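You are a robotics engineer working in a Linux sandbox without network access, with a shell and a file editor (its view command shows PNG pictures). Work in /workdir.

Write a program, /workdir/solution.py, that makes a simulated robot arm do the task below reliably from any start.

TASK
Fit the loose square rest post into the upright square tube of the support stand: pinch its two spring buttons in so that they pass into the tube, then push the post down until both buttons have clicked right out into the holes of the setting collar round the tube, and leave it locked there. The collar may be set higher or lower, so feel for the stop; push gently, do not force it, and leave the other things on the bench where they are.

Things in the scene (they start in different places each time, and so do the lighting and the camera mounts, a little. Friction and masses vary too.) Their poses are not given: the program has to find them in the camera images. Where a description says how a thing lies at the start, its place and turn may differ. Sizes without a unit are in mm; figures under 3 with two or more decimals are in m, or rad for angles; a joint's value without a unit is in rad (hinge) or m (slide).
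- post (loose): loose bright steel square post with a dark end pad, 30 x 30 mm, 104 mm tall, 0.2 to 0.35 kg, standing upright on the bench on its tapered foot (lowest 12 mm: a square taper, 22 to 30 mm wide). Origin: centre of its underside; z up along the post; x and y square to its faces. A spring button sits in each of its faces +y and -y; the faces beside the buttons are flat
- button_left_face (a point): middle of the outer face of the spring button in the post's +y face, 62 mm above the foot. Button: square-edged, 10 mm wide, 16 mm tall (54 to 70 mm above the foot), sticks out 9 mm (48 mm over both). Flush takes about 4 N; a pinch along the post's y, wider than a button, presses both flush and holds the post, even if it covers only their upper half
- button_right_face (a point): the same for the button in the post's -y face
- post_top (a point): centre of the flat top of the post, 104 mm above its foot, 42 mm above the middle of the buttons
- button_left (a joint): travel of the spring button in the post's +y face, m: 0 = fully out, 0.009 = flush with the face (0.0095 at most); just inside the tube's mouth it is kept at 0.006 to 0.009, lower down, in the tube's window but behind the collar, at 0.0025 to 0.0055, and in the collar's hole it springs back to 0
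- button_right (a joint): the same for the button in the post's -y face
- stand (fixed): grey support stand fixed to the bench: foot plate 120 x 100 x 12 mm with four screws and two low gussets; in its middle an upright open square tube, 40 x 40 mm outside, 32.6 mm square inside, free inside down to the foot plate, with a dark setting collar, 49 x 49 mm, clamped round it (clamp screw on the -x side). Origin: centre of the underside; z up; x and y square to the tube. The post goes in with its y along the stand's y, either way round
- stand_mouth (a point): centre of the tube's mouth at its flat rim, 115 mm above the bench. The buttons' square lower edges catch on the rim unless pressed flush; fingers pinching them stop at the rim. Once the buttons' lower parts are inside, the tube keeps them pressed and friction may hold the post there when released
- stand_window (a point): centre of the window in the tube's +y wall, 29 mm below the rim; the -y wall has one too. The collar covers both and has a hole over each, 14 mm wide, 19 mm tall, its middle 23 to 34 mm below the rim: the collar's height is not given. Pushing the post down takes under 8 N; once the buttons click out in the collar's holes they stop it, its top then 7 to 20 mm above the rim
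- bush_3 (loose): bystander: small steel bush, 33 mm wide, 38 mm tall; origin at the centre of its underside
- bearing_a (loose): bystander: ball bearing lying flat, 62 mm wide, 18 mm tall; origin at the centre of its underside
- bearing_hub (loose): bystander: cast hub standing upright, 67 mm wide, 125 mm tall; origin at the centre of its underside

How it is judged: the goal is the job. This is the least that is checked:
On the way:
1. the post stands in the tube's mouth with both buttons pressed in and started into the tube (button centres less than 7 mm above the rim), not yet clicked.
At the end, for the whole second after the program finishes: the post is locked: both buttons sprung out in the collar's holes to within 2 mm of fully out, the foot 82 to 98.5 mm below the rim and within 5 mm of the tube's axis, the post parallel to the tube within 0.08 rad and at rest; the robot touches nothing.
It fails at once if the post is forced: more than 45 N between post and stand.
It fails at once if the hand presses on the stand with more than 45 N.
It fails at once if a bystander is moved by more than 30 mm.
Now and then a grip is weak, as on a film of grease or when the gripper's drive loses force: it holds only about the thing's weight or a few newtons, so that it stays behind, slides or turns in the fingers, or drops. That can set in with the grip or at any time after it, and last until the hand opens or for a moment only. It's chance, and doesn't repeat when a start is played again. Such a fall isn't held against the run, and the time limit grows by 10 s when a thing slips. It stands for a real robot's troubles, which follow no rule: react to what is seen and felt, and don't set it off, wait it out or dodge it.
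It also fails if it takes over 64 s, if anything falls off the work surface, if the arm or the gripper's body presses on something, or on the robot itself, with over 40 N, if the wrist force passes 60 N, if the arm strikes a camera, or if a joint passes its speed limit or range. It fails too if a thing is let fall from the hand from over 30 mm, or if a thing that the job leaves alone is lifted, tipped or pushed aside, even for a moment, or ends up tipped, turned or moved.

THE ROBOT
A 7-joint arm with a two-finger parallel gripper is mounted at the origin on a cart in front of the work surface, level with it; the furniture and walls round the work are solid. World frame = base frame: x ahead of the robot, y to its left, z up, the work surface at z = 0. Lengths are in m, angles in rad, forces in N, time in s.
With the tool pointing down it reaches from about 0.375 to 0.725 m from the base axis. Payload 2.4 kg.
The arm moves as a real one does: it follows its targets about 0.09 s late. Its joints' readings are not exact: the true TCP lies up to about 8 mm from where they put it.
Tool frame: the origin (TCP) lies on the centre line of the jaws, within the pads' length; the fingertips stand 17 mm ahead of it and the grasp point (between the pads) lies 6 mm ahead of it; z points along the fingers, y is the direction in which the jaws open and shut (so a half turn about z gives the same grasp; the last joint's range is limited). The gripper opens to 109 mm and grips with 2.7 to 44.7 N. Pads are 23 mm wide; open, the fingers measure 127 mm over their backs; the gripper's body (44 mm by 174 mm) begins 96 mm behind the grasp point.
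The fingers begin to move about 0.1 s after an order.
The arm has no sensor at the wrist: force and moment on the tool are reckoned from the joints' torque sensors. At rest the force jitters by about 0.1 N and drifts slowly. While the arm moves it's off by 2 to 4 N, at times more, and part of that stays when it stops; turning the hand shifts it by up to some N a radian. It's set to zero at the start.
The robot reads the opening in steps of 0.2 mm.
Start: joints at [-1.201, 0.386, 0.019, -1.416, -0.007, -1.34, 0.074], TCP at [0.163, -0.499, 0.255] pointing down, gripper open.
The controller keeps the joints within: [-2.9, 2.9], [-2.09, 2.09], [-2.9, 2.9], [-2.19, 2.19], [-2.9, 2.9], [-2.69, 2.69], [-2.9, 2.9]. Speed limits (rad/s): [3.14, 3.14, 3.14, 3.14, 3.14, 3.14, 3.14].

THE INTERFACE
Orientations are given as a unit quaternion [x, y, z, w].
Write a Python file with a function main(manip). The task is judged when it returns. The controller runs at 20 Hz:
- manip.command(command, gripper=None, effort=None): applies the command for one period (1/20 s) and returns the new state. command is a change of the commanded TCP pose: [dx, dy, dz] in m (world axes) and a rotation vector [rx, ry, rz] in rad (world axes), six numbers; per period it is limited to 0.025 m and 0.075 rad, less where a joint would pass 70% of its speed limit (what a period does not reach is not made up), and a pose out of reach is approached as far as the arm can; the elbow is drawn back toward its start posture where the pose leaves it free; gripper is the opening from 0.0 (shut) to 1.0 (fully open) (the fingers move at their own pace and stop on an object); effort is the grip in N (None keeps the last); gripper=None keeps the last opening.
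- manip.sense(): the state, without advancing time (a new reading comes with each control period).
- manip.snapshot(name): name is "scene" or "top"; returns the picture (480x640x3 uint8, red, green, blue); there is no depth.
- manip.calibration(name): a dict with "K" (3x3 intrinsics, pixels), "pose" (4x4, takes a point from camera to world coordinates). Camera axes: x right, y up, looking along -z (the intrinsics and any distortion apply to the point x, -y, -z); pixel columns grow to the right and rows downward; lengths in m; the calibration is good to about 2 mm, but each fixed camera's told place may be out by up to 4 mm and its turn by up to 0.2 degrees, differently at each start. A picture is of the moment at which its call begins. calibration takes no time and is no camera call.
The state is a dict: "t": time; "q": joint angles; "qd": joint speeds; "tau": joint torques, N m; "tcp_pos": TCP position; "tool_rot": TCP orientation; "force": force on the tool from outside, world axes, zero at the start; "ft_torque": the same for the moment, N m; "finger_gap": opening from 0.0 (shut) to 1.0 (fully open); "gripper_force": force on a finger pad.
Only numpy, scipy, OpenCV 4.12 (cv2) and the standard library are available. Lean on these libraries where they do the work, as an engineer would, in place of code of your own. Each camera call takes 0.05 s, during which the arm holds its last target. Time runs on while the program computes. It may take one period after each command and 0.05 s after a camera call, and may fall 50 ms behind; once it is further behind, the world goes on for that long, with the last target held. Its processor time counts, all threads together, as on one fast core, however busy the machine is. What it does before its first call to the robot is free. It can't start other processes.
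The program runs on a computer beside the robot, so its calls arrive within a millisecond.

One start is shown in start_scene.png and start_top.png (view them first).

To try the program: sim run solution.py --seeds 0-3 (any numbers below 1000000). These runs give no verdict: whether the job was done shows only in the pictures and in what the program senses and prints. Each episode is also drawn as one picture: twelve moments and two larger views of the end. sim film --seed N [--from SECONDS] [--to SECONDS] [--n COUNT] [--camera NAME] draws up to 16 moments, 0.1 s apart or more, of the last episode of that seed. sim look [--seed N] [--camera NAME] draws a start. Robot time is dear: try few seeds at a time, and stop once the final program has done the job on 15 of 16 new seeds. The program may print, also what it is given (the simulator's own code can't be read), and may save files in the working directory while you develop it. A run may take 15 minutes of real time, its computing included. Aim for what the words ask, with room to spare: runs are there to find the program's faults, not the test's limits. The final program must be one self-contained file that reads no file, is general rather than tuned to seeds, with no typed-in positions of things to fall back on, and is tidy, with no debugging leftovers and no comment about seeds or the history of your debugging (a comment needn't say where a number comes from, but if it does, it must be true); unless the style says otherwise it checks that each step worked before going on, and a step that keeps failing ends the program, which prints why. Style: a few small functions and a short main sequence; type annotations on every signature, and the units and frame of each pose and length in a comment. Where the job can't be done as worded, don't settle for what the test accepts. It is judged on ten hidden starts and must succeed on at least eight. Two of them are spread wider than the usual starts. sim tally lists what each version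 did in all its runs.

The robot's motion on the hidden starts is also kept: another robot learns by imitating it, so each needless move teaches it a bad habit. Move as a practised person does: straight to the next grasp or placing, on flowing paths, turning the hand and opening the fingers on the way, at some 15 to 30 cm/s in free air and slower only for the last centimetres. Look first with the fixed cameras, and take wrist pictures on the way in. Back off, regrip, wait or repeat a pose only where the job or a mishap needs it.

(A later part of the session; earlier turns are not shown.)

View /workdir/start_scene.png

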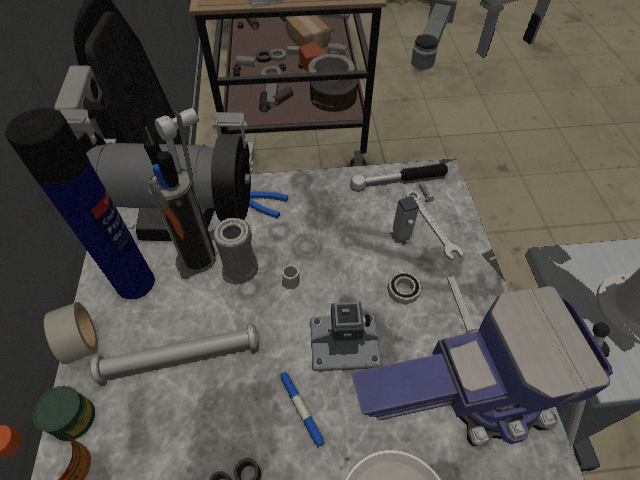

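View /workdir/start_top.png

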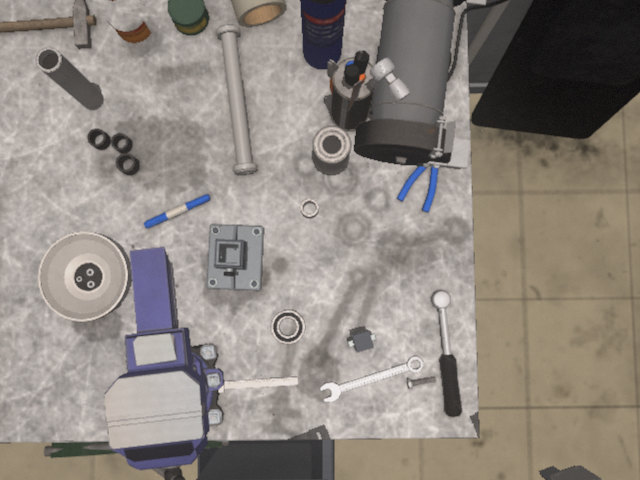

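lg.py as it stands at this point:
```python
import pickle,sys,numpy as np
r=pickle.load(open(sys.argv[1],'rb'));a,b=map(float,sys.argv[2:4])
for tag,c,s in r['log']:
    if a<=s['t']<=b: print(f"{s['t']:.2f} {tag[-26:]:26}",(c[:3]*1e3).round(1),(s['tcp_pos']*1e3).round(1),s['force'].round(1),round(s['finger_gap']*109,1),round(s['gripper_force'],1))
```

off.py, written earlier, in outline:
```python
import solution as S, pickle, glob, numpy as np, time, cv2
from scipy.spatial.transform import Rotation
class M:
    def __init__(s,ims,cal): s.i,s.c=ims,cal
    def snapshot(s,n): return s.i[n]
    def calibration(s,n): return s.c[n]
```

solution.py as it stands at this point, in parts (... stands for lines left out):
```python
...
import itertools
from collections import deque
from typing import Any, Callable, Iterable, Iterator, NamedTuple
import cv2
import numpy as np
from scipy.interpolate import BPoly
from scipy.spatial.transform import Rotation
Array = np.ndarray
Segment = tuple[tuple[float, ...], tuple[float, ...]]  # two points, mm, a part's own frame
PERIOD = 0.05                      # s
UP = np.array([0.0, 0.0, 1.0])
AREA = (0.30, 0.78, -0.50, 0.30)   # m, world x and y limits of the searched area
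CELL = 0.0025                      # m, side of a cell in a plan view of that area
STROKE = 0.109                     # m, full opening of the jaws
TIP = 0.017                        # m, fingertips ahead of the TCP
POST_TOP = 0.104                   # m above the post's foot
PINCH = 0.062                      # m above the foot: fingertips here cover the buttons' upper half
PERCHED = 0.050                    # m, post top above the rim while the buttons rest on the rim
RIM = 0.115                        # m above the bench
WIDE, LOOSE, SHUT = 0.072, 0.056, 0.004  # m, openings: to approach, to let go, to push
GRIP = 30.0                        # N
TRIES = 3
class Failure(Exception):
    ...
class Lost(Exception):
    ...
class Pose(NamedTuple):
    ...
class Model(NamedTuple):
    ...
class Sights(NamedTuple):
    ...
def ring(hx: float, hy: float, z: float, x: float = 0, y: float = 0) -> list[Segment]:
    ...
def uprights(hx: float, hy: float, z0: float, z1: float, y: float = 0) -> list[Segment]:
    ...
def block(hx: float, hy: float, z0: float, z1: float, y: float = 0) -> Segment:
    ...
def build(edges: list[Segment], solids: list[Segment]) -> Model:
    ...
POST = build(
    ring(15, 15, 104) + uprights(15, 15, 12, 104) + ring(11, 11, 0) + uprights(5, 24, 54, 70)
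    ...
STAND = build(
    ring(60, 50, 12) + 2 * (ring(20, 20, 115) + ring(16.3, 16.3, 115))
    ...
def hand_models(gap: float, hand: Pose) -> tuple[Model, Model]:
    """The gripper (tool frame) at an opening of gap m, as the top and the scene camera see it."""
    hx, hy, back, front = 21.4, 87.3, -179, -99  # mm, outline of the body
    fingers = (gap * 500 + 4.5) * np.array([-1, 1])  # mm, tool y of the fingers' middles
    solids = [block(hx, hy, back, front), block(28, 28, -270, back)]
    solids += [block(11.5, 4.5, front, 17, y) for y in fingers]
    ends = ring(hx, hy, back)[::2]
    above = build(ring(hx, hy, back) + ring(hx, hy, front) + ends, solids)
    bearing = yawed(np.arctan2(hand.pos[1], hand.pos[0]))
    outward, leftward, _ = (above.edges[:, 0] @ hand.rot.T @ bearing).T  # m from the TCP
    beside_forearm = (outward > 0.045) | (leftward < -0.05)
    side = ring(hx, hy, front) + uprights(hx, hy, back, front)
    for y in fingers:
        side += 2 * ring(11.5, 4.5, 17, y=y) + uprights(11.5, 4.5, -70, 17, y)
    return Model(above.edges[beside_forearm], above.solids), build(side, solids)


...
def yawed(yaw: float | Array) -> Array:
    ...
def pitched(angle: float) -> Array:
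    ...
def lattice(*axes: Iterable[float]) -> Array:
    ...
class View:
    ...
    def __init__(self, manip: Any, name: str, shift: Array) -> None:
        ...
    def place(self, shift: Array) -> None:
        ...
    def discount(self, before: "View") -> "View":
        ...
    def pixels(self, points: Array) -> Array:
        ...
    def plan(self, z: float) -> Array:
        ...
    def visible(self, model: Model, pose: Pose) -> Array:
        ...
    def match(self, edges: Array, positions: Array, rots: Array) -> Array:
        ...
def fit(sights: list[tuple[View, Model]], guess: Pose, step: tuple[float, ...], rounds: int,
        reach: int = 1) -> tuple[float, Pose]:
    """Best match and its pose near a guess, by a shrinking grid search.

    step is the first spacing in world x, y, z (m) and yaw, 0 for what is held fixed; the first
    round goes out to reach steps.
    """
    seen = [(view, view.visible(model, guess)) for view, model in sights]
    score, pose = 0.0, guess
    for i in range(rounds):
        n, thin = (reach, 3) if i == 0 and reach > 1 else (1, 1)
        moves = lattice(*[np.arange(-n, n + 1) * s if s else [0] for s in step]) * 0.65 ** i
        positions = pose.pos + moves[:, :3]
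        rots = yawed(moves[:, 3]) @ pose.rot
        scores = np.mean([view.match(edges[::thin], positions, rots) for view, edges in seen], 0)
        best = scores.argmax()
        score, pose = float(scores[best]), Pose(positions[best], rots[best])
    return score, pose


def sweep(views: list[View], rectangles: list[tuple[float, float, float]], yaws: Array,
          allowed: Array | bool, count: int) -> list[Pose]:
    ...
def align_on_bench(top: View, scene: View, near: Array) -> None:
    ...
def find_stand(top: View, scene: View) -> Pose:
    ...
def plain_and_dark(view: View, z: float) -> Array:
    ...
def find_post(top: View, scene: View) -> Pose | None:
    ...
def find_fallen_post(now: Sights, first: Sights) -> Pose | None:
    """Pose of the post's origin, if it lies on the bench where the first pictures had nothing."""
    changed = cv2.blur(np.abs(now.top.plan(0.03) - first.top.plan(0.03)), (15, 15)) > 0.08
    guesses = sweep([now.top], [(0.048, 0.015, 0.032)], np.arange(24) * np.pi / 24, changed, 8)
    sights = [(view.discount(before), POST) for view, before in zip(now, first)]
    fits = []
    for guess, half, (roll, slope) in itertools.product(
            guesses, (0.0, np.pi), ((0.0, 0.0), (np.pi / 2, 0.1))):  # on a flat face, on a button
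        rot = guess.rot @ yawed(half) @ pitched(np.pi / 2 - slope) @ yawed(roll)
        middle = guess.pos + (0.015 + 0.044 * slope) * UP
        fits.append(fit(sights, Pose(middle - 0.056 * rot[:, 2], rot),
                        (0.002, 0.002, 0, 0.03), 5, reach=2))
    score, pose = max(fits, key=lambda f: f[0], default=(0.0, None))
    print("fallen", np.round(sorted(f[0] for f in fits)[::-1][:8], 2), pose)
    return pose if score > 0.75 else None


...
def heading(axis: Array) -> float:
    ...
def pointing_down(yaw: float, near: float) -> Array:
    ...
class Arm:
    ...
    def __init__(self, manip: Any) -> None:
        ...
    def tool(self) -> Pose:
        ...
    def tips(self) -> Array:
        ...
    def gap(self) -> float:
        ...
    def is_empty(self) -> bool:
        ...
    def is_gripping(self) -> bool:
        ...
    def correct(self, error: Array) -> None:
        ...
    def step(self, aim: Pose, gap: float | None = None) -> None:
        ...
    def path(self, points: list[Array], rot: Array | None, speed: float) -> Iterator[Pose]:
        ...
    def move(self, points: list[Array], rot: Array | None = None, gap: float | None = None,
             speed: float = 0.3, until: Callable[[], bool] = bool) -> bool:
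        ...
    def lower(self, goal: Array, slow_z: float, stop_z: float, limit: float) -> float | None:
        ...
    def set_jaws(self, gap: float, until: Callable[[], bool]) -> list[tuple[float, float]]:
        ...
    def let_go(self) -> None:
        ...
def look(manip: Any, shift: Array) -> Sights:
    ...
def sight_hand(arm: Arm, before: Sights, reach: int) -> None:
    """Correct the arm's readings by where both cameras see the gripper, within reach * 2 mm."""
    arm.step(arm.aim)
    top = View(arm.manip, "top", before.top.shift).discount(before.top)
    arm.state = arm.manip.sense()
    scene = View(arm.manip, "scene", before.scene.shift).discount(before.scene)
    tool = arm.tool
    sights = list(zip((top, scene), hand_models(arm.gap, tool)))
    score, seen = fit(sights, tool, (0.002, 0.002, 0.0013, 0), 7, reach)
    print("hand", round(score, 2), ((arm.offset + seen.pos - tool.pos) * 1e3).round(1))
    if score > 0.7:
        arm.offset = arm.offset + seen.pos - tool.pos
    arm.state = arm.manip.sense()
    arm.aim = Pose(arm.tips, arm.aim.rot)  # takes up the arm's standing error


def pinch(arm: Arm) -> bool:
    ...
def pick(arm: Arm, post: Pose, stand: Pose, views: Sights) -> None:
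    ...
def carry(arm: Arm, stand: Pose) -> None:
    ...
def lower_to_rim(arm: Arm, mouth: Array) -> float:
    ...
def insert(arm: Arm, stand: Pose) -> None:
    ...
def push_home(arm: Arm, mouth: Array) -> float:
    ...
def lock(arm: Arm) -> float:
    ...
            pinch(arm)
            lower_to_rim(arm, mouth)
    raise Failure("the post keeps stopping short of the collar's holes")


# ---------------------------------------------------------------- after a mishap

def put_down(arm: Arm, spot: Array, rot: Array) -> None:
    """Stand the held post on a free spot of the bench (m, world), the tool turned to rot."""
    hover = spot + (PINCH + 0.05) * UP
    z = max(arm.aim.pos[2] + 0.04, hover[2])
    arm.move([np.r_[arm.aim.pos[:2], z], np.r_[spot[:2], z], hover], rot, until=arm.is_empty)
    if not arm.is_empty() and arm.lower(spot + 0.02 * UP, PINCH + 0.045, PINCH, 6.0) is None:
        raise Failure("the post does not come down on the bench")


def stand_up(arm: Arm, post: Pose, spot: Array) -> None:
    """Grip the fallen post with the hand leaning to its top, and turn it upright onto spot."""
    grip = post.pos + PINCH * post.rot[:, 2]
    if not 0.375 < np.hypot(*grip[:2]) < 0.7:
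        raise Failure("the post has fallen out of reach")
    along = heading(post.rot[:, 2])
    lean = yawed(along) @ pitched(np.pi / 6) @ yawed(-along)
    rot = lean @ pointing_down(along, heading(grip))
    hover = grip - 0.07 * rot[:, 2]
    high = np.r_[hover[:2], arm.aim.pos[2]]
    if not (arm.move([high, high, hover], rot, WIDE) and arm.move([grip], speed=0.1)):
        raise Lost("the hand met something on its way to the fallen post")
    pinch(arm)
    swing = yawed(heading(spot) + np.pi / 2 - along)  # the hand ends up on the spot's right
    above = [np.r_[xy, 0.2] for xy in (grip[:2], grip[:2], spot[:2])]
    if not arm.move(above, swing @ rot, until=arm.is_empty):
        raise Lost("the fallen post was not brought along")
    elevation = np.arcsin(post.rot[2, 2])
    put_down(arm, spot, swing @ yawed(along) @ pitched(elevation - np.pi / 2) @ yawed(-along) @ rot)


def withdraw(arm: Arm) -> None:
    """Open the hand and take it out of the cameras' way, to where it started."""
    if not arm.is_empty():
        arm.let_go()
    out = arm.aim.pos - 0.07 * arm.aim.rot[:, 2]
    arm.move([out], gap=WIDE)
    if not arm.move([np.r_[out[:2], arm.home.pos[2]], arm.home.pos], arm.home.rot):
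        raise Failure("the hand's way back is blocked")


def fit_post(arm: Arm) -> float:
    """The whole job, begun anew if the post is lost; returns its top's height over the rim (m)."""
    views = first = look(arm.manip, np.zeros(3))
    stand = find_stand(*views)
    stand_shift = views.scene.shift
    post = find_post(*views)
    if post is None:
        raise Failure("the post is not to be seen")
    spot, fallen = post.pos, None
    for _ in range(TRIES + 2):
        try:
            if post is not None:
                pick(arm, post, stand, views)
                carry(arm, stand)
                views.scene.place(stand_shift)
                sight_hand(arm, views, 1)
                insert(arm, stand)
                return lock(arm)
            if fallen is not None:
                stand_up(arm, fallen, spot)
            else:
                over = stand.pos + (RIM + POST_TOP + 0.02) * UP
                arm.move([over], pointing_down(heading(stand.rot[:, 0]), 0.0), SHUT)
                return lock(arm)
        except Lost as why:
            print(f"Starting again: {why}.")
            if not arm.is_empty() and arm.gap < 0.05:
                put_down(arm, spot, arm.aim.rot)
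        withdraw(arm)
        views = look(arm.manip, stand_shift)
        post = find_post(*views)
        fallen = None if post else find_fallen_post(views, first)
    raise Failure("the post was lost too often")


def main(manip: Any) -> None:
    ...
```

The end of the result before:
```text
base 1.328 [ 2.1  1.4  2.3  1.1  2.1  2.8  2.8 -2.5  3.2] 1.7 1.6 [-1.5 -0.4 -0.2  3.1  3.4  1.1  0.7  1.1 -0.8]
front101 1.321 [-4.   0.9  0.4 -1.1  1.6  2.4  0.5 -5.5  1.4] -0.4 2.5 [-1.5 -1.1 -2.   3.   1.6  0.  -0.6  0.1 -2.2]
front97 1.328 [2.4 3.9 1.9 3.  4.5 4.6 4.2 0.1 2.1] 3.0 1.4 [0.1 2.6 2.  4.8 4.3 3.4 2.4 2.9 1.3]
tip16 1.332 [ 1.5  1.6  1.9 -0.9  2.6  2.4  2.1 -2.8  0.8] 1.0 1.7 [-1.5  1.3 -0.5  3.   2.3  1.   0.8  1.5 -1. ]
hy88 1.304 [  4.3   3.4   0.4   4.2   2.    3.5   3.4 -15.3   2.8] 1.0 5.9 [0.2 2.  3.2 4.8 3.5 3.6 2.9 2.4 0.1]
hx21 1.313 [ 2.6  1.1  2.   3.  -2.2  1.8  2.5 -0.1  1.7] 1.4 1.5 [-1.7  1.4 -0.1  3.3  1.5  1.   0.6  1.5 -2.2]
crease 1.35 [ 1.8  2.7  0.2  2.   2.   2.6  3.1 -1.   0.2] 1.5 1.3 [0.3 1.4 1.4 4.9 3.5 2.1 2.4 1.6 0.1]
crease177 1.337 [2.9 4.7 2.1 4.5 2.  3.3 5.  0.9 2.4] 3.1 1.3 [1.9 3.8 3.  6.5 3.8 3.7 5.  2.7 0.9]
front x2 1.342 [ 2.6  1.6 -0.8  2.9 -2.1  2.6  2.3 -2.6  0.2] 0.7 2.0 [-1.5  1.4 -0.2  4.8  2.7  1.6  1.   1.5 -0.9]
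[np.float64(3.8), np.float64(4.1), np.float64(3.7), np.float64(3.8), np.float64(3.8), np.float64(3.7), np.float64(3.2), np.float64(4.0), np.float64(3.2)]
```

```bash
cd /workdir; export OMP_NUM_THREADS=1; python3 - <<'E'
s=open('solution.py').read()
s=s.replace("-179, -99","-180.5, -99.5").replace("side = ring(hx, hy, front) +","side = ring(hx, hy, back) + ring(hx, hy, front) +").replace("4.5, 17, y=y","4.5, 16.5, y=y")
open('solution.py','w').write(s)
s=open('t10.py').read()
s=s[:s.index("src=open")]+'''
rng=np.random.default_rng(0)
for k,w,tool,gap,tr in D:
    if k!=2: continue
    out=[]
    for i in range(7):
        d=rng.normal(size=3);d*=(.007 if i else 0)/np.linalg.norm(d)
        t=S.Pose(tool.pos+d+[0,0,tr*(i>0)],tool.rot)
        sc,p=S.fit(list(zip(w,S.hand_models(gap,t))),t,(.002,.002,.0013,0),7,7);out.append((p.pos-tool.pos-[0,0,tr])*1e3)
    out=np.array(out);print(round(sc,2),out[0].round(1),out[:,2].round(1),np.ptp(out,axis=0).round(1))
'''
open('t11.py','w').write(s)
E
python3 t11.py
```

```text
1.1 [-1.2  1.8  1. ] [ 1.   1.3  0.4  6.5 -0.4  2.2  2.8] [0.1 1.2 6.9]
1.14 [ 5.4 -1.1  1.8] [1.8 1.7 1.5 1.9 1.7 1.6 1.7] [0.2 0.2 0.4]
1.18 [ 3.4 -2.5 -1.1] [-1.1 -1.2 -1.2 -0.7 -1.  -1.  -1.4] [0.2 0.2 0.7]
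1.06 [-2.6  0.5  0.5] [0.5 0.4 0.5 0.6 0.7 1.  1.3] [0.2 0.2 0.9]
1.25 [ 1.4 -5.  -1.5] [-1.5 -1.4 -1.9  0.4 -1.4 -1.7 -1.7] [0.2 0.3 2.3]
1.02 [ 0.  -0.2  1.9] [ 1.9 -1.4 -0.3  1.9 -1.4  1.6  1.2] [1.  3.2 3.2]
1.39 [ 1.9 -3.1  2.1] [2.1 2.1 2.  2.5 2.1 2.3 2.1] [0.2 0.3 0.5]
1.4 [ 1.9 -3.  -2.3] [-2.3 -2.4 -2.3 -2.2 -2.4 -2.5 -2.3] [0.1 0.2 0.2]
1.46 [-1.3 -4.  -0.6] [-0.6 -0.5 -0.7  4.9  5.  -0.7 -0.8] [0.2 1.5 5.8]
```

```bash
cd /workdir; export OMP_NUM_THREADS=1; python3 - <<'E'
s=open('solution.py').read()
def rep(a,b):
    global s
    assert s.count(a)==1,a
    s=s.replace(a,b)
rep('''        n, thin = (reach, 3) if i == 0 and reach > 1 else (1, 1)
''','''        n = 1 if i else reach
''')
rep('''        positions = pose.pos + moves[:, :3]
''','''        thin = 3 if len(moves) > 400 else 1
        positions = pose.pos + moves[:, :3]
''')
rep('''    score, seen = fit(sights, tool, (0.002, 0.002, 0.0013, 0), 7, reach)
''','''    _, seen = fit(sights, tool, (0.002, 0.002, 0.0013, 0), 4, reach)
    score, seen = fit(sights, seen, (0, 0.0006, 0.001, 0), 3, reach)
''')
open('solution.py','w').write(s)
s=open('t11.py').read()
rep("sc,p=S.fit(list(zip(w,S.hand_models(gap,t))),t,(.002,.002,.0013,0),7,7)","si=list(zip(w,S.hand_models(gap,t)));sc,p=S.fit(si,t,(.002,.002,.0013,0),4,7);sc,p=S.fit(si,p,(0,.0006,.001,0),3,7)")
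open('t11.py','w').write(s)
s=open('wrap.txt').read()
rep("    finally:\n","    finally:\n        rec['end'] = [manip.snapshot('scene') for _ in range(4)]\n")
open('wrap.txt','w').write(s)
E
python3 t11.py
cat > drop.txt <<'E'
_n = [0]
def HOOK(c, g, e, names, manip):
    if 'carry' in names:
        _n[0] += 1
        if AT <= _n[0] < AT + 3: return c, .55, e
        if AT + 3 <= _n[0] < AT + 6: return c, 0., e
    return c, g, e
E
(cat solution.py wrap.txt drop.txt; echo AT=11) > devA.py; sim run devA.py --seeds 9-10
```

```text
1.08 [-1.2  1.5 -0.4] [-0.4  1.5 -0.6 -0.7 -1.2 -0.9  1.1] [0.5 0.7 2.6]
1.14 [ 5.7 -1.1  1.6] [1.6 1.7 1.7 1.9 1.5 1.5 1.9] [0.5 0.2 0.4]
1.17 [ 3.7 -2.5 -1.2] [-1.2 -1.5 -1.4 -0.7 -1.2 -1.1 -1.2] [0.6 0.5 0.8]
1.05 [-2.8  0.5  0.4] [0.4 1.3 0.2 0.6 0.3 0.7 0.7] [0.6 0.4 1.1]
1.24 [ 1.2 -5.  -1.6] [-1.6 -2.1 -1.8 -2.  -1.8 -1.7 -1.2] [0.3 0.3 0.9]
1.01 [ 0.  -0.3  1.9] [ 1.9  1.1 -1.1  1.  -1.3  0.8  1.9] [0.8 3.2 3.3]
1.38 [ 2.  -3.2  1.9] [1.9 2.2 1.9 1.8 2.5 2.1 2. ] [0.5 0.3 0.6]
1.4 [ 2.  -3.1 -2.3] [-2.3 -2.1 -2.6 -2.2 -2.3 -2.2 -2.4] [0.3 0.4 0.5]
1.44 [-1.2 -4.  -0.6] [-0.6 -0.6 -0.6 -1.2 -0.6 -0.8 -0.4] [0.7 0.2 0.8]
seed 9: ran (12.26 s, 0.16 s of it while the program computed)
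  peaks (forces smoothed over 0.04 s; joint_speed as a share of its limit): {'wrist_N': 18.76, 'joint_speed': 0.34}
  printed:
    hand 1.28 [6.5 0.  4.8]
    hand 1.25 [ 6.5 -0.6  3. ]
    insert -0.0004 0.030042561983471074
    push 0.0165
    Locked: the post stopped with its top 16 mm above the rim.
    data/r_1799223371.97.pkl
seed 10: ran (12.19 s, 0.14 s of it while the program computed)
  peaks (forces smoothed over 0.04 s; joint_speed as a share of its limit): {'wrist_N': 15.75, 'joint_speed': 0.34}
  printed:
    hand 1.56 [ 1.2 -0.8  3.4]
    hand 1.4 [ 1.5 -1.4  3.9]
    insert 0.0002 0.02983537190082644
    push 0.0099
    Locked: the post stopped with its top 10 mm above the rim.
    data/r_1799223352.26.pkl
seed 9 drawn, picture: /workdir/pics/film_25_9.png
seed 10 drawn, picture: /workdir/pics/film_25_10.png
2 run
```

```bash
cd /workdir; python3 lg.py data/r_1799223371.97.pkl 3.9 8.2 | awk 'NR<26 || NR%2'; cat > ends.py <<'E'
from off import *
import sys
ims=[]
for f in sorted(glob.glob('data/r_*'))[-int(sys.argv[1]):]:
    r=pickle.load(open(f,'rb'));m=M({n:im for n,st,im in r['shots'][:2]},r['cal'])
    v=S.look(m,np.zeros(3));st=S.find_stand(*v)
    R=st.rot if st.rot[0,0]>0 else st.rot@S.yawed(np.pi)
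    A=np.eye(4);A[:3,:3]=R;A[:3,3]=st.pos;c=.00025
    H=v.scene.matrix@A@np.array([[-c,0,.035],[0,0,.0245],[0,-c,.16],[0,0,1]])
    pr=[cv2.warpPerspective(np.float32(im),H,(280,420),flags=cv2.INTER_CUBIC|cv2.WARP_INVERSE_MAP) for im in(v.scene.image,np.mean(r['end'],0))]
    ims.append(np.clip(np.hstack(pr)*2.6,0,255).astype(np.uint8)[...,::-1])
while len(ims)%3: ims.append(ims[0]*0)
cv2.imwrite('m.png',np.vstack([np.hstack(ims[i:i+3]) for i in range(0,len(ims),3)]))
E
python3 ends.py 2
```

View /workdir/m.png

```text
3.91 fit_post/pick/move         [-0.   0.  -5.3] [ 557.8 -205.3   93. ] [-2.2  0.4 -2.4] 72.1 0.0
3.96 fit_post/pick/move         [-0.   0.  -4.3] [ 557.8 -205.2   87.3] [-2.5  2.2 -1.5] 72.1 0.0
4.01 fit_post/pick/move         [-0.   0.  -3.2] [ 557.7 -205.1   82.4] [-2.2  4.1 -2.1] 72.1 0.0
4.06 fit_post/pick/move         [-0.   0.  -1.9] [ 557.8 -204.9   78.6] [-2.4  5.4 -1.7] 72.1 0.0
4.11 fit_post/pick/move         [-0.   0.  -0.7] [ 557.8 -204.8   76. ] [-1.8  4.9 -3.7] 72.1 0.0
4.16 t_post/pick/pinch/set_jaws [0. 0. 0.] [ 557.8 -204.7   74.6] [-2.2  4.2 -3.8] 72.1 0.0
4.21 t_post/pick/pinch/set_jaws [0. 0. 0.] [ 557.9 -204.6   74.1] [-2.8  4.5 -3.3] 72.1 0.0
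4.26 t_post/pick/pinch/set_jaws [0. 0. 0.] [ 557.7 -204.4   73.8] [-2.5  4.1 -2.8] 68.8 0.0
4.31 t_post/pick/pinch/set_jaws [0. 0. 0.] [ 557.4 -204.1   73.6] [-2.7  4.4 -2.4] 63.0 0.0
4.36 t_post/pick/pinch/set_jaws [0. 0. 0.] [ 557.3 -203.5   73.3] [-3.   4.3 -2.5] 56.1 0.0
4.41 t_post/pick/pinch/set_jaws [0. 0. 0.] [ 557.1 -202.5   73.2] [-6.1  6.  -0.8] 48.9 0.8
4.46 t_post/pick/pinch/set_jaws [0. 0. 0.] [ 558.2 -202.4   73.3] [-3.5  4.2 -3.3] 41.6 2.4
4.51 t_post/pick/pinch/set_jaws [0. 0. 0.] [ 557.9 -202.4   73.3] [-4.4  4.2 -2.9] 34.4 3.5
4.56 t_post/pick/pinch/set_jaws [0. 0. 0.] [ 558.1 -202.5   73.3] [-3.5  4.2 -2.4] 30.0 29.5
4.61 fit_post/carry/move        [-0.   0.   0.9] [ 558.1 -202.5   73.3] [-3.4  4.2 -4.1] 30.2 29.5
4.66 fit_post/carry/move        [-0.   0.   2.6] [ 558.  -202.6   73.7] [-3.7  3.9 -4.6] 30.2 29.5
4.71 fit_post/carry/move        [-0.   0.   4.2] [ 557.8 -202.8   74.6] [-3.1  2.8 -4.8] 30.2 29.5
4.76 fit_post/carry/move        [-0.   0.   5.9] [ 557.2 -202.9   76.6] [-2.5  2.3 -5.3] 30.2 29.5
4.81 fit_post/carry/move        [-0.   0.1  7.4] [ 556.9 -203.2   81.2] [-3.6  4.3 -5.6] 30.2 29.5
4.86 fit_post/carry/move        [-0.1  0.2  8.8] [ 557.  -203.9   88.1] [-2.8  3.1 -5.6] 30.2 29.5
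4.91 fit_post/carry/move        [-0.1  0.3 10.1] [ 557.1 -204.5   96.5] [-2.   3.8 -2.9] 30.2 29.5
4.96 fit_post/carry/move        [-0.3  0.7 11.3] [ 557. -205.  106.] [-4.   2.6 -4.1] 30.2 29.5
5.01 fit_post/carry/move        [-0.5  1.4 12.3] [ 556.5 -205.5  116.7] [-4.   1.9 -4.2] 30.2 29.5
5.06 fit_post/carry/move        [-0.9  2.4 13. ] [ 556.  -204.8  128.4] [-4.1  2.4 -5.9] 30.2 29.5
5.11 fit_post/carry/move        [-1.5  4.  13.2] [ 555.6 -202.8  140.8] [-2.   2.5 -4.5] 30.2 29.5
5.21 fit_post/carry/move        [-3.2  8.5 11.6] [ 553.9 -195.2  166.7] [-3.5  1.9 -3.3] 33.4 3.5
5.31 fit_post/carry/move        [-4.4 11.7  7.7] [ 547.7 -179.7  190.1] [-2.6  1.2 -4.9] 46.2 1.8
5.41 fit_post/carry/move        [-4.6 12.3  4.4] [ 540.6 -156.5  207.3] [-0.6  1.9 -3.2] 42.5 2.3
5.51 fit_post/carry/move        [-4.2 11.4  2.3] [ 532.3 -130.3  217. ] [-2.7 -0.2 -5. ] 30.0 29.7
5.61 fit_post/carry/move        [-3.5  9.5  0.9] [ 523.8 -104.8  222. ] [-3.5  4.8 -3.4] 30.0 29.7
5.71 fit_post/carry/move        [-2.6  6.9 -0.1] [516.5 -86.3 224.2] [-1.1  2.3 -5. ] 30.0 29.7
5.81 fit_post/carry/move        [-1.5  3.9 -0.8] [511.2 -72.1 224.3] [-2.3  1.8 -4.8] 30.0 29.7
5.91 fit_post/carry/move        [-0.1  0.4 -0.7] [508.1 -64.  222.9] [-2.6  2.5 -5.9] 30.0 29.7
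6.11 /insert/lower_to_rim/lower [-0.6  0.1 -1.3] [506.1 -63.6 220.9] [-2.7  2.7 -4.3] 30.0 29.7
6.21 /insert/lower_to_rim/lower [-0.2  0.  -3.8] [505.2 -63.9 218.5] [-2.   2.9 -5.1] 30.0 29.7
6.31 /insert/lower_to_rim/lower [-0.1  0.  -4.9] [504.6 -64.  212.8] [-2.5  0.7 -4.7] 30.0 29.7
6.41 /insert/lower_to_rim/lower [-0.   0.  -3.3] [504.  -63.7 203.5] [-2.3  1.7 -5.2] 30.0 29.7
6.51 /insert/lower_to_rim/lower [-0.   0.  -2.5] [503.8 -63.6 196.1] [-0.5  2.5 -4.8] 30.0 29.7
6.61 /insert/lower_to_rim/lower [-0.   0.  -2.5] [503.8 -63.5 190.4] [-1.4  2.9 -4.5] 30.0 29.7
6.71 /insert/lower_to_rim/lower [-0.   0.  -2.5] [503.9 -63.4 185.2] [-1.3  2.4 -5.1] 30.0 29.7
6.81 /insert/lower_to_rim/lower [-0.   0.  -2.5] [503.8 -63.4 180. ] [-2.1  1.7 -4.3] 30.0 29.7
6.91 /insert/lower_to_rim/lower [-0.   0.  -2.5] [503.8 -63.4 175. ] [-1.7  1.5 -4.6] 30.0 29.7
7.01 /insert/lower_to_rim/lower [-0.   0.  -2.5] [503.8 -63.3 169.9] [-3.3  1.6 -4.3] 30.0 29.7
7.11 /insert/lower_to_rim/lower [-0.   0.  -2.5] [503.8 -63.3 164.8] [-1.7  1.2 -4.3] 30.0 29.7
7.21 /insert/lower_to_rim/lower [-0.   0.  -2.5] [503.8 -63.3 159.8] [-1.7  1.2 -4.8] 30.0 29.7
7.31 /insert/lower_to_rim/lower [-0.   0.  -2.5] [503.8 -63.3 154.8] [-2.   2.3 -5. ] 30.0 29.7
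7.41 /insert/lower_to_rim/lower [-0.   0.  -2.5] [503.8 -63.3 149.8] [-2.   2.1 -4.6] 30.0 29.7
7.51 /insert/lower_to_rim/lower [-0.   0.  -2.5] [503.8 -63.2 144.9] [-2.2  2.  -4.5] 30.0 29.7
7.61 /insert/lower_to_rim/lower [-0.   0.  -2.5] [503.8 -63.2 139.8] [-1.8  2.1 -3.8] 30.0 29.7
7.71 /insert/lower_to_rim/lower [-0.   0.  -1.5] [503.7 -63.2 135.2] [-1.3  2.9 -3.8] 30.0 29.7
7.81 /insert/lower_to_rim/lower [-0.   0.  -1.3] [503.7 -63.2 131.9] [-2.2  2.7 -3.9] 30.0 29.7
7.91 /insert/lower_to_rim/lower [-0.   0.  -1.3] [503.8 -63.1 129.4] [-1.9  2.9 -4.7] 30.0 29.7
8.01 /insert/lower_to_rim/lower [0.  0.  3.7] [503.8 -63.1 128.6] [-3.6  3.6  5.2] 30.0 34.2
8.11 st/lock/push_home/set_jaws [0. 0. 0.] [503.7 -63.1 128.6] [-1.4  2.9  1. ] 30.0 32.6
```

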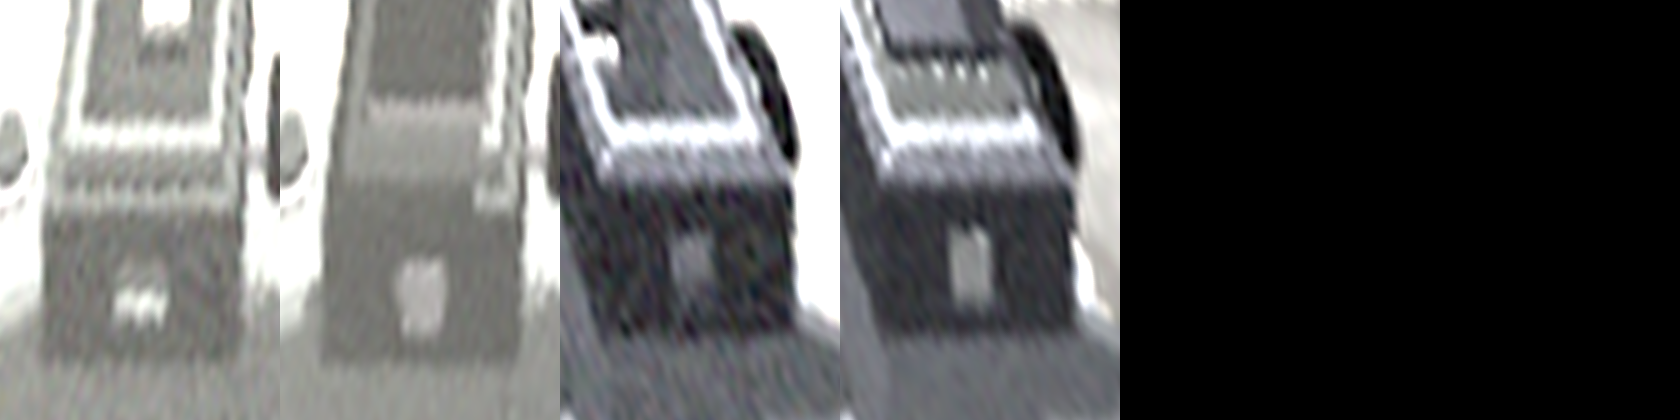

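```bash
cd /workdir; cat > drop.txt <<'E'
_n = [0]
def HOOK(c, g, e, names, manip):
    if 'carry' in names or 0 < _n[0] < AT + 14:
        _n[0] += 1
        if AT <= _n[0] < AT + 7: return c, .52, e
        if AT + 7 <= _n[0] < AT + 10: return c, 0., e
    return c, g, e
E
(cat solution.py wrap.txt drop.txt; echo AT=6) > devA.py; sim run devA.py --seeds 9-10
```

```text
seed 9: ran (33.36 s, 1.11 s of it while the program computed)
  peaks (forces smoothed over 0.04 s; joint_speed as a share of its limit): {'wrist_N': 23.37, 'joint_speed': 0.73}
  printed:
    hand 1.27 [6.5 0.  4.7]
    Starting again: the post slipped out.
    fallen [1.09 1.07 1.03 0.83 0.83 0.82 0.82 0.81] Pose(pos=array([ 0.55371785, -0.19220832,  0.01380933]), rot=array([[-6.75260835e-01,  7.36350332e-02, -7.33894193e-01],
           [-7.37579016e-01, -6.74135963e-02,  6.71887344e-01],
           [-2.20935307e-16,  9.95004165e-01,  9.98334166e-02]]))
    Starting again: the hand met something on its way to the fallen post.
    fallen [1.1  1.1  1.1  0.84 0.84 0.83 0.83 0.83] Pose(pos=array([ 0.5534944 , -0.19234889,  0.01380933]), rot=array([[-6.74014060e-01,  7.37487934e-02, -7.35028001e-01],
           [-7.38718516e-01, -6.72891265e-02,  6.70646797e-01],
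           [-2.20935307e-16,  9.95004165e-01,  9.98334166e-02]]))
    Starting again: the hand met something on its way to the fallen post.
    fallen [1.11 1.11 0.83 0.83 0.83 0.81 0.81 0.81] Pose(pos=array([ 0.55356292, -0.19244515,  0.01380933]), rot=array([[-6.74994115e-01,  7.36594022e-02, -7.34137070e-01],
           [-7.37823112e-01, -6.73869687e-02,  6.71621956e-01],
           [-2.20935307e-16,  9.95004165e-01,  9.98334166e-02]]))
    Starting again: the hand met something on its way to the fallen post.
    fallen [1.1  1.07 1.03 0.84 0.84 0.83 0.81 0.81] Pose(pos=array([ 0.5536044 , -0.19240015,  0.01380933]), rot=array([[-6.73950343e-01,  7.37545969e-02, -7.35085841e-01],
           [-7.38776647e-01, -6.72827654e-02,  6.70583399e-01],
           [-2.20935307e-16,  9.95004165e-01,  9.98334166e-02]]))
    Starting again: the hand met something on its way to the fallen post.
    Giving up: the hand's way back is blocked.
    data/r_1799223507.78.pkl
seed 10: ran (20.07 s, 0.62 s of it while the program computed)
  peaks (forces smoothed over 0.04 s; joint_speed as a share of its limit): {'wrist_N': 16.98, 'joint_speed': 0.32}
  printed:
    hand 1.56 [ 1.2 -0.8  3.6]
    Starting again: the post slipped out.
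    hand 1.45 [ 1.2 -0.8  3.6]
    hand 1.37 [ 1.5 -1.8  3.3]
    insert -0.0004 0.030042561983471074
    push 0.0099
    Locked: the post stopped with its top 10 mm above the rim.
    data/r_1799223453.09.pkl
seed 9 drawn, picture: /workdir/pics/film_27_9.png
seed 10 drawn, picture: /workdir/pics/film_27_10.png
2 run
```

View /workdir/pics/film_27_9.png

```bash
cd /workdir; python3 - <<'E'
import pickle,numpy as np
r=pickle.load(open('data/r_1799223507.78.pkl','rb'))
for i,(tag,c,s) in enumerate(r['log']):
    if 5<s['t']<17 and i%3==0: print(f"{s['t']:.2f} {tag[-22:]:22}",(s['tcp_pos']*1e3).round(0),s['force'].round(1),s['q'].round(2),round(s['finger_gap']*109,1))
E
```

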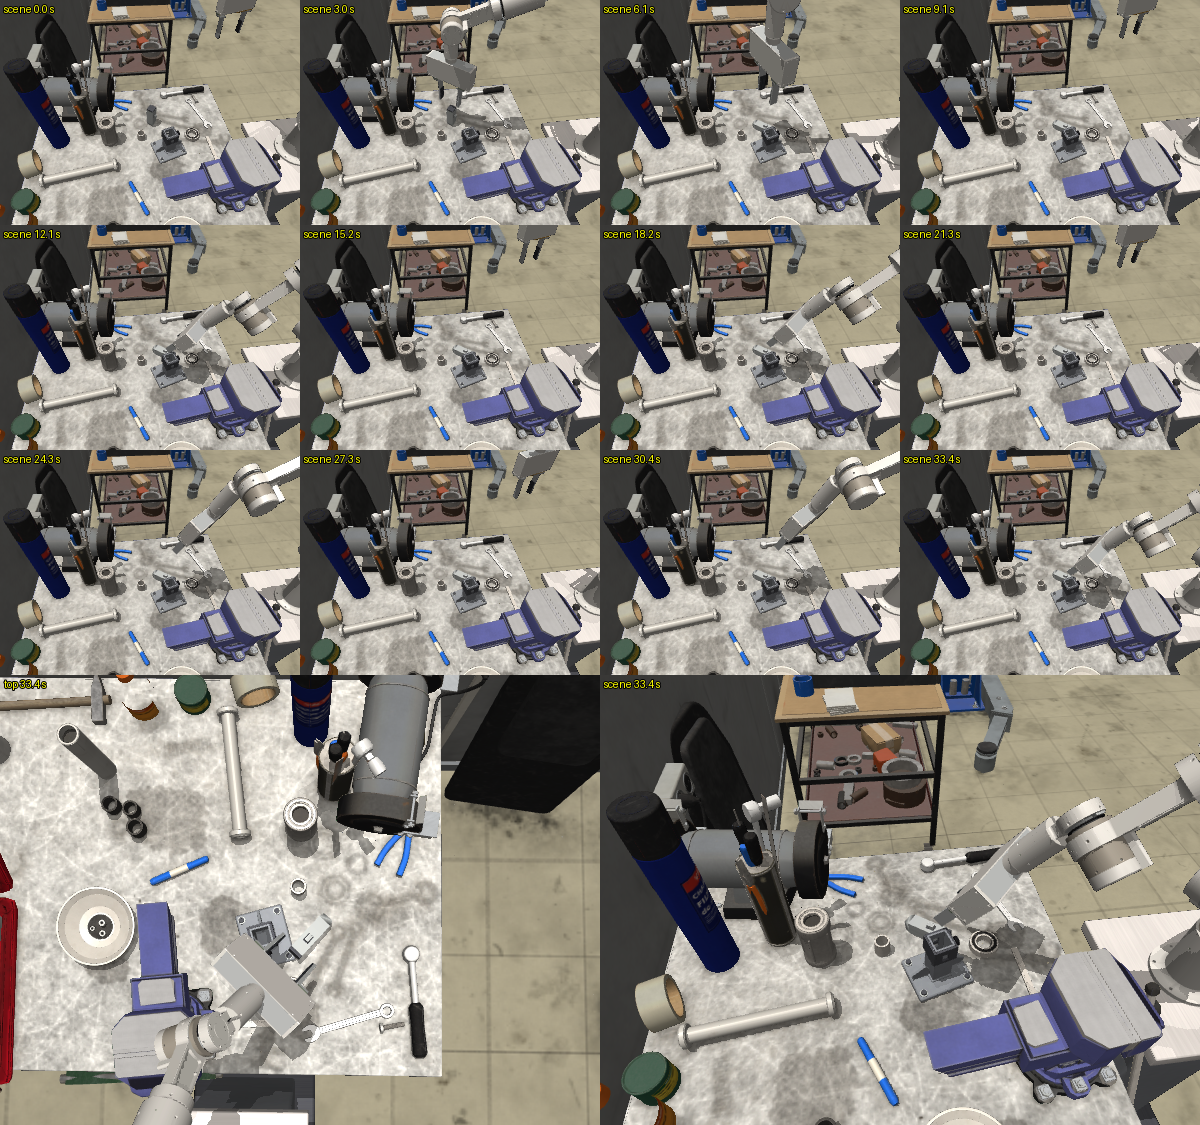

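```text
5.07 fit_post/carry/move    [ 556. -205.  129.] [-4.   2.5 -5.8] [-0.4   0.59  0.17 -1.44 -0.11 -1.11 -0.96] 46.2
5.22 fit_post/carry/move    [ 554. -195.  168.] [-2.7  2.4 -1.4] [-0.37  0.55  0.15 -1.4  -0.08 -1.19 -0.87] 56.1
5.37 fit_post/carry/move    [ 545. -169.  201.] [-1.1  1.  -0.9] [-0.31  0.49  0.12 -1.4  -0.06 -1.24 -0.74] 47.7
5.52 fit_post/carry/move    [ 532. -131.  218.] [-3.1  0.7 -1.8] [-0.24  0.44  0.1  -1.44 -0.04 -1.25 -0.59] 26.3
5.67 fit_post/withdraw/move [ 523. -100.  225.] [-1.4  3.8 -1.2] [-0.18  0.4   0.08 -1.48 -0.03 -1.25 -0.48] 4.8
5.82 fit_post/withdraw/move [ 519. -100.  236.] [-1.8  1.5 -3.4] [-0.17  0.39  0.08 -1.46 -0.03 -1.29 -0.47] 20.7
5.97 fit_post/withdraw/move [ 519. -101.  261.] [-3.8  4.2 -2.9] [-0.17  0.38  0.08 -1.41 -0.03 -1.35 -0.47] 42.5
6.12 fit_post/withdraw/move [ 519. -101.  284.] [-2.4  3.1 -0.6] [-0.18  0.37  0.08 -1.36 -0.03 -1.41 -0.47] 64.4
6.27 fit_post/withdraw/move [ 519. -101.  292.] [-1.3  2.  -2.2] [-0.18  0.37  0.08 -1.34 -0.03 -1.43 -0.47] 71.7
6.42 fit_post/withdraw/move [ 519. -101.  289.] [-1.6  1.7 -1.9] [-0.17  0.37  0.07 -1.35 -0.03 -1.42 -0.46] 71.9
6.57 fit_post/withdraw/move [ 513. -107.  282.] [-1.4  3.5 -2.3] [-0.18  0.36  0.06 -1.38 -0.02 -1.4  -0.45] 72.1
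6.72 fit_post/withdraw/move [ 501. -120.  275.] [-2.1  2.4 -3.3] [-0.19  0.35  0.03 -1.41 -0.01 -1.37 -0.43] 72.1
6.87 fit_post/withdraw/move [ 484. -139.  270.] [-1.8  1.  -1.3] [-0.21  0.33  0.   -1.45 -0.   -1.35 -0.4 ] 72.1
7.02 fit_post/withdraw/move [ 463. -161.  266.] [-3.6  1.9 -2. ] [-0.24  0.31 -0.03 -1.5   0.01 -1.33 -0.38] 72.1
7.17 fit_post/withdraw/move [ 440. -187.  262.] [ 0.3  1.8 -3. ] [-0.28  0.3  -0.07 -1.53  0.02 -1.31 -0.35] 72.1
7.32 fit_post/withdraw/move [ 414. -216.  259.] [-0.4  2.4 -2.2] [-0.32  0.28 -0.11 -1.57  0.03 -1.29 -0.32] 72.1
7.47 fit_post/withdraw/move [ 386. -247.  256.] [-1.6  1.6 -2.3] [-0.38  0.27 -0.15 -1.59  0.04 -1.28 -0.29] 72.1
7.62 fit_post/withdraw/move [ 356. -279.  254.] [-0.9  1.  -1.8] [-0.44  0.27 -0.19 -1.6   0.05 -1.27 -0.27] 72.1
7.77 fit_post/withdraw/move [ 326. -311.  254.] [ 0.   1.5 -0.8] [-0.51  0.27 -0.23 -1.6   0.07 -1.27 -0.24] 72.1
7.92 fit_post/withdraw/move [ 296. -343.  252.] [-0.5  0.6 -2.4] [-0.58  0.29 -0.26 -1.59  0.08 -1.27 -0.22] 72.1
8.07 fit_post/withdraw/move [ 268. -374.  251.] [ 0.  -0.6 -1.3] [-0.66  0.31 -0.29 -1.57  0.09 -1.27 -0.2 ] 72.1
8.22 fit_post/withdraw/move [ 241. -403.  250.] [-1.7  1.2 -2.5] [-0.74  0.33 -0.31 -1.54  0.1  -1.28 -0.17] 72.1
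8.37 fit_post/withdraw/move [ 216. -430.  250.] [-1.7 -0.1 -1.5] [-0.81  0.36 -0.32 -1.51  0.12 -1.29 -0.15] 72.1
8.52 fit_post/withdraw/move [ 195. -452.  250.] [-1.3 -0.  -1.6] [-0.87  0.39 -0.32 -1.47  0.13 -1.3  -0.12] 72.1
8.67 fit_post/withdraw/move [ 177. -471.  250.] [-0.4  0.5 -1.9] [-0.93  0.41 -0.32 -1.44  0.13 -1.31 -0.09] 72.1
8.82 fit_post/withdraw/move [ 165. -485.  250.] [-0.5 -0.  -1.4] [-0.97  0.43 -0.31 -1.41  0.13 -1.32 -0.07] 72.1
8.97 fit_post/withdraw/move [ 160. -494.  249.] [ 0.4 -0.2 -2.6] [-1.    0.44 -0.3  -1.39  0.13 -1.33 -0.06] 72.1
9.38 fit_post/stand_up/move [ 158. -498.  249.] [-0.5 -0.5 -1.5] [-1.01  0.44 -0.28 -1.39  0.12 -1.33 -0.04] 72.1
9.53 fit_post/stand_up/move [ 160. -498.  248.] [ 0.2 -2.2 -1.1] [-1.02  0.44 -0.27 -1.39  0.12 -1.32 -0.04] 72.1
9.68 fit_post/stand_up/move [ 164. -491.  248.] [-1.6 -1.8 -0.9] [-1.01  0.42 -0.26 -1.42  0.11 -1.31 -0.02] 72.1
9.83 fit_post/stand_up/move [ 174. -478.  249.] [-1.5 -0.7 -0.4] [-0.99  0.39 -0.24 -1.46  0.1  -1.28 -0.  ] 72.1
9.98 fit_post/stand_up/move [ 187. -461.  249.] [-0.3  0.1 -3. ] [-0.95  0.35 -0.23 -1.51  0.09 -1.25  0.02] 72.1
10.13 fit_post/stand_up/move [ 205. -441.  249.] [-0.7 -1.2 -1.1] [-0.91  0.31 -0.21 -1.57  0.08 -1.21  0.06] 72.1
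10.28 fit_post/stand_up/move [ 225. -417.  249.] [-1.3 -0.1 -1.1] [-0.85  0.26 -0.2  -1.63  0.06 -1.16  0.11] 72.1
10.43 fit_post/stand_up/move [ 248. -389.  249.] [-1.2 -0.  -0.8] [-0.78  0.21 -0.17 -1.7   0.04 -1.11  0.17] 72.1
10.58 fit_post/stand_up/move [ 273. -359.  249.] [-0.8 -0.1 -1.1] [-0.7   0.16 -0.15 -1.77  0.01 -1.06  0.25] 72.1
10.73 fit_post/stand_up/move [ 300. -326.  248.] [-0.6 -0.2 -1.2] [-0.62  0.12 -0.11 -1.83 -0.03 -1.01  0.35] 72.1
10.88 fit_post/stand_up/move [ 328. -293.  247.] [-0.7  0.8 -1.7] [-0.53  0.08 -0.07 -1.88 -0.08 -0.96  0.47] 72.1
11.03 fit_post/stand_up/move [ 357. -258.  245.] [ 0.  -1.5 -2.7] [-0.44  0.06 -0.03 -1.92 -0.14 -0.91  0.59] 72.1
11.18 fit_post/stand_up/move [ 386. -224.  242.] [-2.3  0.4 -0.5] [-0.35  0.05  0.02 -1.96 -0.21 -0.86  0.73] 72.1
11.33 fit_post/stand_up/move [ 412. -191.  237.] [-0.2  0.9 -0.3] [-0.27  0.06  0.06 -1.99 -0.29 -0.82  0.87] 72.1
11.48 fit_post/stand_up/move [ 437. -161.  227.] [-0.4 -0.5 -0.2] [-0.19  0.08  0.09 -2.02 -0.38 -0.78  1.01] 72.1
11.63 fit_post/stand_up/move [ 457. -137.  207.] [-0.1 -0.2 -0.8] [-0.12  0.12  0.1  -2.06 -0.48 -0.71  1.15] 72.1
11.78 fit_post/stand_up/move [ 468. -124.  178.] [-1.5  0.7 -1.7] [-0.05  0.17  0.07 -2.12 -0.61 -0.61  1.29] 72.1
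11.93 fit_post/stand_up/move [ 471. -121.  150.] [-0.6 -0.7 -1.6] [ 0.06  0.23 -0.04 -2.17 -0.73 -0.5   1.41] 72.1
12.08 fit_post/stand_up/move [ 471. -122.  127.] [-21.3   9.5  41.8] [ 0.28  0.33 -0.31 -2.18 -0.74 -0.36  1.44] 71.9
12.23 fit_post/withdraw/move [ 469. -124.  129.] [ 2.4 -3.2 -2.3] [ 0.36  0.35 -0.4  -2.17 -0.67 -0.35  1.37] 71.9
12.38 fit_post/withdraw/move [ 465. -118.  141.] [-0.1  0.7 -0.9] [ 0.38  0.31 -0.4  -2.16 -0.64 -0.39  1.35] 72.1
12.53 fit_post/withdraw/move [ 465. -110.  151.] [ 2.5  0.1 -1.6] [ 0.4   0.29 -0.4  -2.16 -0.63 -0.41  1.33] 72.1
12.68 fit_post/withdraw/move [ 462. -116.  147.] [-0.6 -0.8 -0.7] [ 0.39  0.3  -0.4  -2.16 -0.62 -0.42  1.32] 72.1
12.83 fit_post/withdraw/move [ 460. -117.  156.] [-1.6 -1.2 -1.6] [ 0.38  0.27 -0.38 -2.14 -0.58 -0.46  1.29] 72.1
12.98 fit_post/withdraw/move [ 453. -119.  171.] [-0.6 -0.1 -0.8] [ 0.35  0.23 -0.36 -2.12 -0.53 -0.52  1.23] 72.1
13.13 fit_post/withdraw/move [ 440. -131.  187.] [-0.4  0.2 -1.3] [ 0.31  0.18 -0.34 -2.1  -0.46 -0.59  1.14] 72.1
13.28 fit_post/withdraw/move [ 423. -150.  201.] [-0.7 -0.1 -1.9] [ 0.25  0.14 -0.34 -2.08 -0.39 -0.65  1.03] 72.1
13.43 fit_post/withdraw/move [ 401. -175.  213.] [-1.2  1.  -1.1] [ 0.17  0.1  -0.35 -2.05 -0.31 -0.7   0.91] 72.1
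13.58 fit_post/withdraw/move [ 377. -205.  222.] [-1.9  1.2 -3.5] [ 0.09  0.08 -0.38 -2.02 -0.22 -0.76  0.76] 72.1
13.73 fit_post/withdraw/move [ 351. -237.  230.] [-0.1 -1.6 -2.3] [-0.01  0.08 -0.42 -1.97 -0.13 -0.81  0.61] 72.1
13.88 fit_post/withdraw/move [ 325. -272.  237.] [ 0.1  1.4 -1.7] [-0.12  0.1  -0.45 -1.92 -0.05 -0.88  0.45] 72.1
14.03 fit_post/withdraw/move [ 298. -308.  241.] [ 0.1  0.2 -1.8] [-0.25  0.14 -0.47 -1.85  0.03 -0.94  0.31] 72.1
14.18 fit_post/withdraw/move [ 272. -343.  244.] [ 0.4  1.  -2.3] [-0.39  0.19 -0.48 -1.78  0.09 -1.01  0.18] 72.1
14.33 fit_post/withdraw/move [ 246. -377.  247.] [ 1.3  0.7 -3.5] [-0.52  0.24 -0.47 -1.71  0.13 -1.08  0.09] 72.1
14.48 fit_post/withdraw/move [ 222. -409.  248.] [ 0.6 -1.7 -1.4] [-0.65  0.29 -0.46 -1.63  0.16 -1.14  0.02] 72.1
14.63 fit_post/withdraw/move [ 201. -437.  249.] [-0.6 -1.3 -1.2] [-0.75  0.34 -0.44 -1.56  0.17 -1.2  -0.03] 72.1
14.78 fit_post/withdraw/move [ 184. -460.  249.] [-1.6  0.4 -1.4] [-0.83  0.39 -0.41 -1.49  0.17 -1.25 -0.05] 72.1
14.93 fit_post/withdraw/move [ 172. -478.  249.] [ 0.5 -0.7 -1.2] [-0.9   0.42 -0.39 -1.44  0.17 -1.29 -0.07] 72.1
15.08 fit_post/withdraw/move [ 162. -490.  249.] [-0.5  1.1 -1.9] [-0.95  0.45 -0.37 -1.4   0.16 -1.32 -0.07] 72.1
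15.23 fit_post/withdraw/move [ 158. -497.  249.] [ 0.  -0.3 -0.3] [-0.97  0.46 -0.35 -1.38  0.15 -1.33 -0.07] 72.1
15.82 fit_post/stand_up/move [ 159. -499.  248.] [ 0.8  0.  -0.9] [-0.99  0.46 -0.32 -1.38  0.14 -1.33 -0.06] 72.1
15.97 fit_post/stand_up/move [ 162. -494.  248.] [ 0.1 -0.2 -1. ] [-0.99  0.44 -0.31 -1.4   0.13 -1.32 -0.05] 72.1
16.12 fit_post/stand_up/move [ 170. -483.  249.] [-0.9 -0.8 -1.7] [-0.97  0.41 -0.29 -1.43  0.12 -1.29 -0.03] 72.1
16.27 fit_post/stand_up/move [ 182. -468.  249.] [-1.6 -0.2 -0.6] [-0.94  0.38 -0.28 -1.48  0.11 -1.26 -0.  ] 72.1
16.42 fit_post/stand_up/move [ 198. -448.  249.] [-1.1 -1.1 -0.4] [-0.9   0.33 -0.26 -1.54  0.1  -1.22  0.03] 72.1
16.57 fit_post/stand_up/move [ 218. -425.  249.] [-0.8 -3.6 -2.9] [-0.84  0.29 -0.24 -1.6   0.08 -1.18  0.08] 72.1
16.72 fit_post/stand_up/move [ 240. -399.  249.] [-0.  -0.5 -1.4] [-0.77  0.23 -0.22 -1.67  0.06 -1.13  0.14] 72.1
16.87 fit_post/stand_up/move [ 265. -369.  249.] [ 0.4 -0.4 -1.5] [-0.7   0.18 -0.2  -1.74  0.03 -1.08  0.22] 72.1
```

```bash
cd /workdir; python3 - <<'E'
s=open('solution.py').read()
a=s.index("def put_down");b=s.index("def fit_post")
s=s[:a]+'''def put_down(arm: Arm, spot: Array, rot: Array) -> None:
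    """Stand the held post on a free spot of the bench (m, world), the tool turned to rot."""
    hover = spot + (POST_TOP + 0.01) * UP
    z = max(arm.aim.pos[2] + 0.03, hover[2])
    arm.move([np.r_[arm.aim.pos[:2], z], np.r_[spot[:2], z], hover], rot, until=arm.is_empty)
    if not arm.is_empty() and arm.lower(spot + 0.04 * UP, POST_TOP, PINCH + 0.01, 6.0) is None:
        raise Failure("the post does not come down on the bench")


def stand_up(arm: Arm, post: Pose, spot: Array) -> None:
    """Grip the fallen post from above, and turn hand and post a quarter turn to stand it on spot."""
    grip = post.pos + 0.07 * post.rot[:, 2]
    if not 0.375 < np.hypot(*grip[:2]) < 0.725:
        raise Failure("the post has fallen out of reach")
    along = heading(post.rot[:, 2])
    facing = heading(spot) + 1.2  # the level hand comes from the right, its wrist clear of the bench
    rot = pointing_down(along, facing - np.pi / 2)
    hover = grip + 0.13 * UP
    if not arm.move([np.r_[hover[:2], arm.aim.pos[2]], hover], rot, LOOSE + 0.006):
        raise Lost("the hand met something on its way to the fallen post")
    arm.aim = Pose(arm.aim.pos, rot)
    stop = arm.lower(grip - 0.004 * UP, 0.12, grip[2], 7.0)
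    if stop is not None and stop > grip[2] + 0.008:
        raise Failure("the fingers find no room beside the fallen post")
    pinch(arm)
    above = [np.r_[xy, 0.17] for xy in (grip[:2], grip[:2], grip[:2], spot[:2])]
    if not (arm.move([grip + 0.11 * UP], until=arm.is_empty)
            and arm.move(above[2:], yawed(facing - along) @ rot, until=arm.is_empty)):
        raise Lost("the fallen post was not brought along")
    raised = pitched(np.arcsin(post.rot[2, 2]) - np.pi / 2)
    put_down(arm, spot, yawed(facing) @ raised @ yawed(-along) @ rot)


def withdraw(arm: Arm) -> None:
    """Open the hand and take it out of the cameras' way, to where it started."""
    if not arm.is_empty():
        arm.let_go()
    if arm.aim.pos[2] < RIM + PINCH:
        arm.move([arm.aim.pos - 0.06 * arm.aim.rot[:, 2]], gap=WIDE)
    if not arm.move([np.r_[arm.aim.pos[:2], arm.home.pos[2]], arm.home.pos], arm.home.rot, WIDE):
        raise Failure("the hand's way back is blocked")


'''+s[b:]
s=s.replace("    arm.aim = Pose(arm.aim.pos, rot)\n","")
s=s.replace("(grip[:2], grip[:2], grip[:2], spot[:2])","(grip[:2], spot[:2])").replace("above[2:]","above")
s=s.replace("[::-1][:8], 2), pose)","[::-1][:8], 2), pose and pose.pos.round(3))")
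open('solution.py','w').write(s)
E
(cat solution.py wrap.txt drop.txt; echo AT=6) > devA.py; sim run devA.py --seeds 9
```

```text
seed 9: ran (36.23 s, 0.82 s of it while the program computed)
  peaks (forces smoothed over 0.04 s; joint_speed as a share of its limit): {'wrist_N': 15.79, 'joint_speed': 0.44}
  printed:
    hand 1.28 [6.5 0.  4.4]
    Starting again: the post slipped out.
    fallen [1.06 0.99 0.84 0.84 0.81 0.8  0.8  0.79] [ 0.557 -0.193  0.014]
    hand 1.5 [ 6.5 -0.9  3.1]
    hand 1.24 [7.4 0.4 5.1]
    insert 0.0017 0.030042561983471074
    push 0.0166
    Locked: the post stopped with its top 17 mm above the rim.
    data/r_1799223679.23.pkl
seed 9 drawn, picture: /workdir/pics/film_28_9.png
1 run
```

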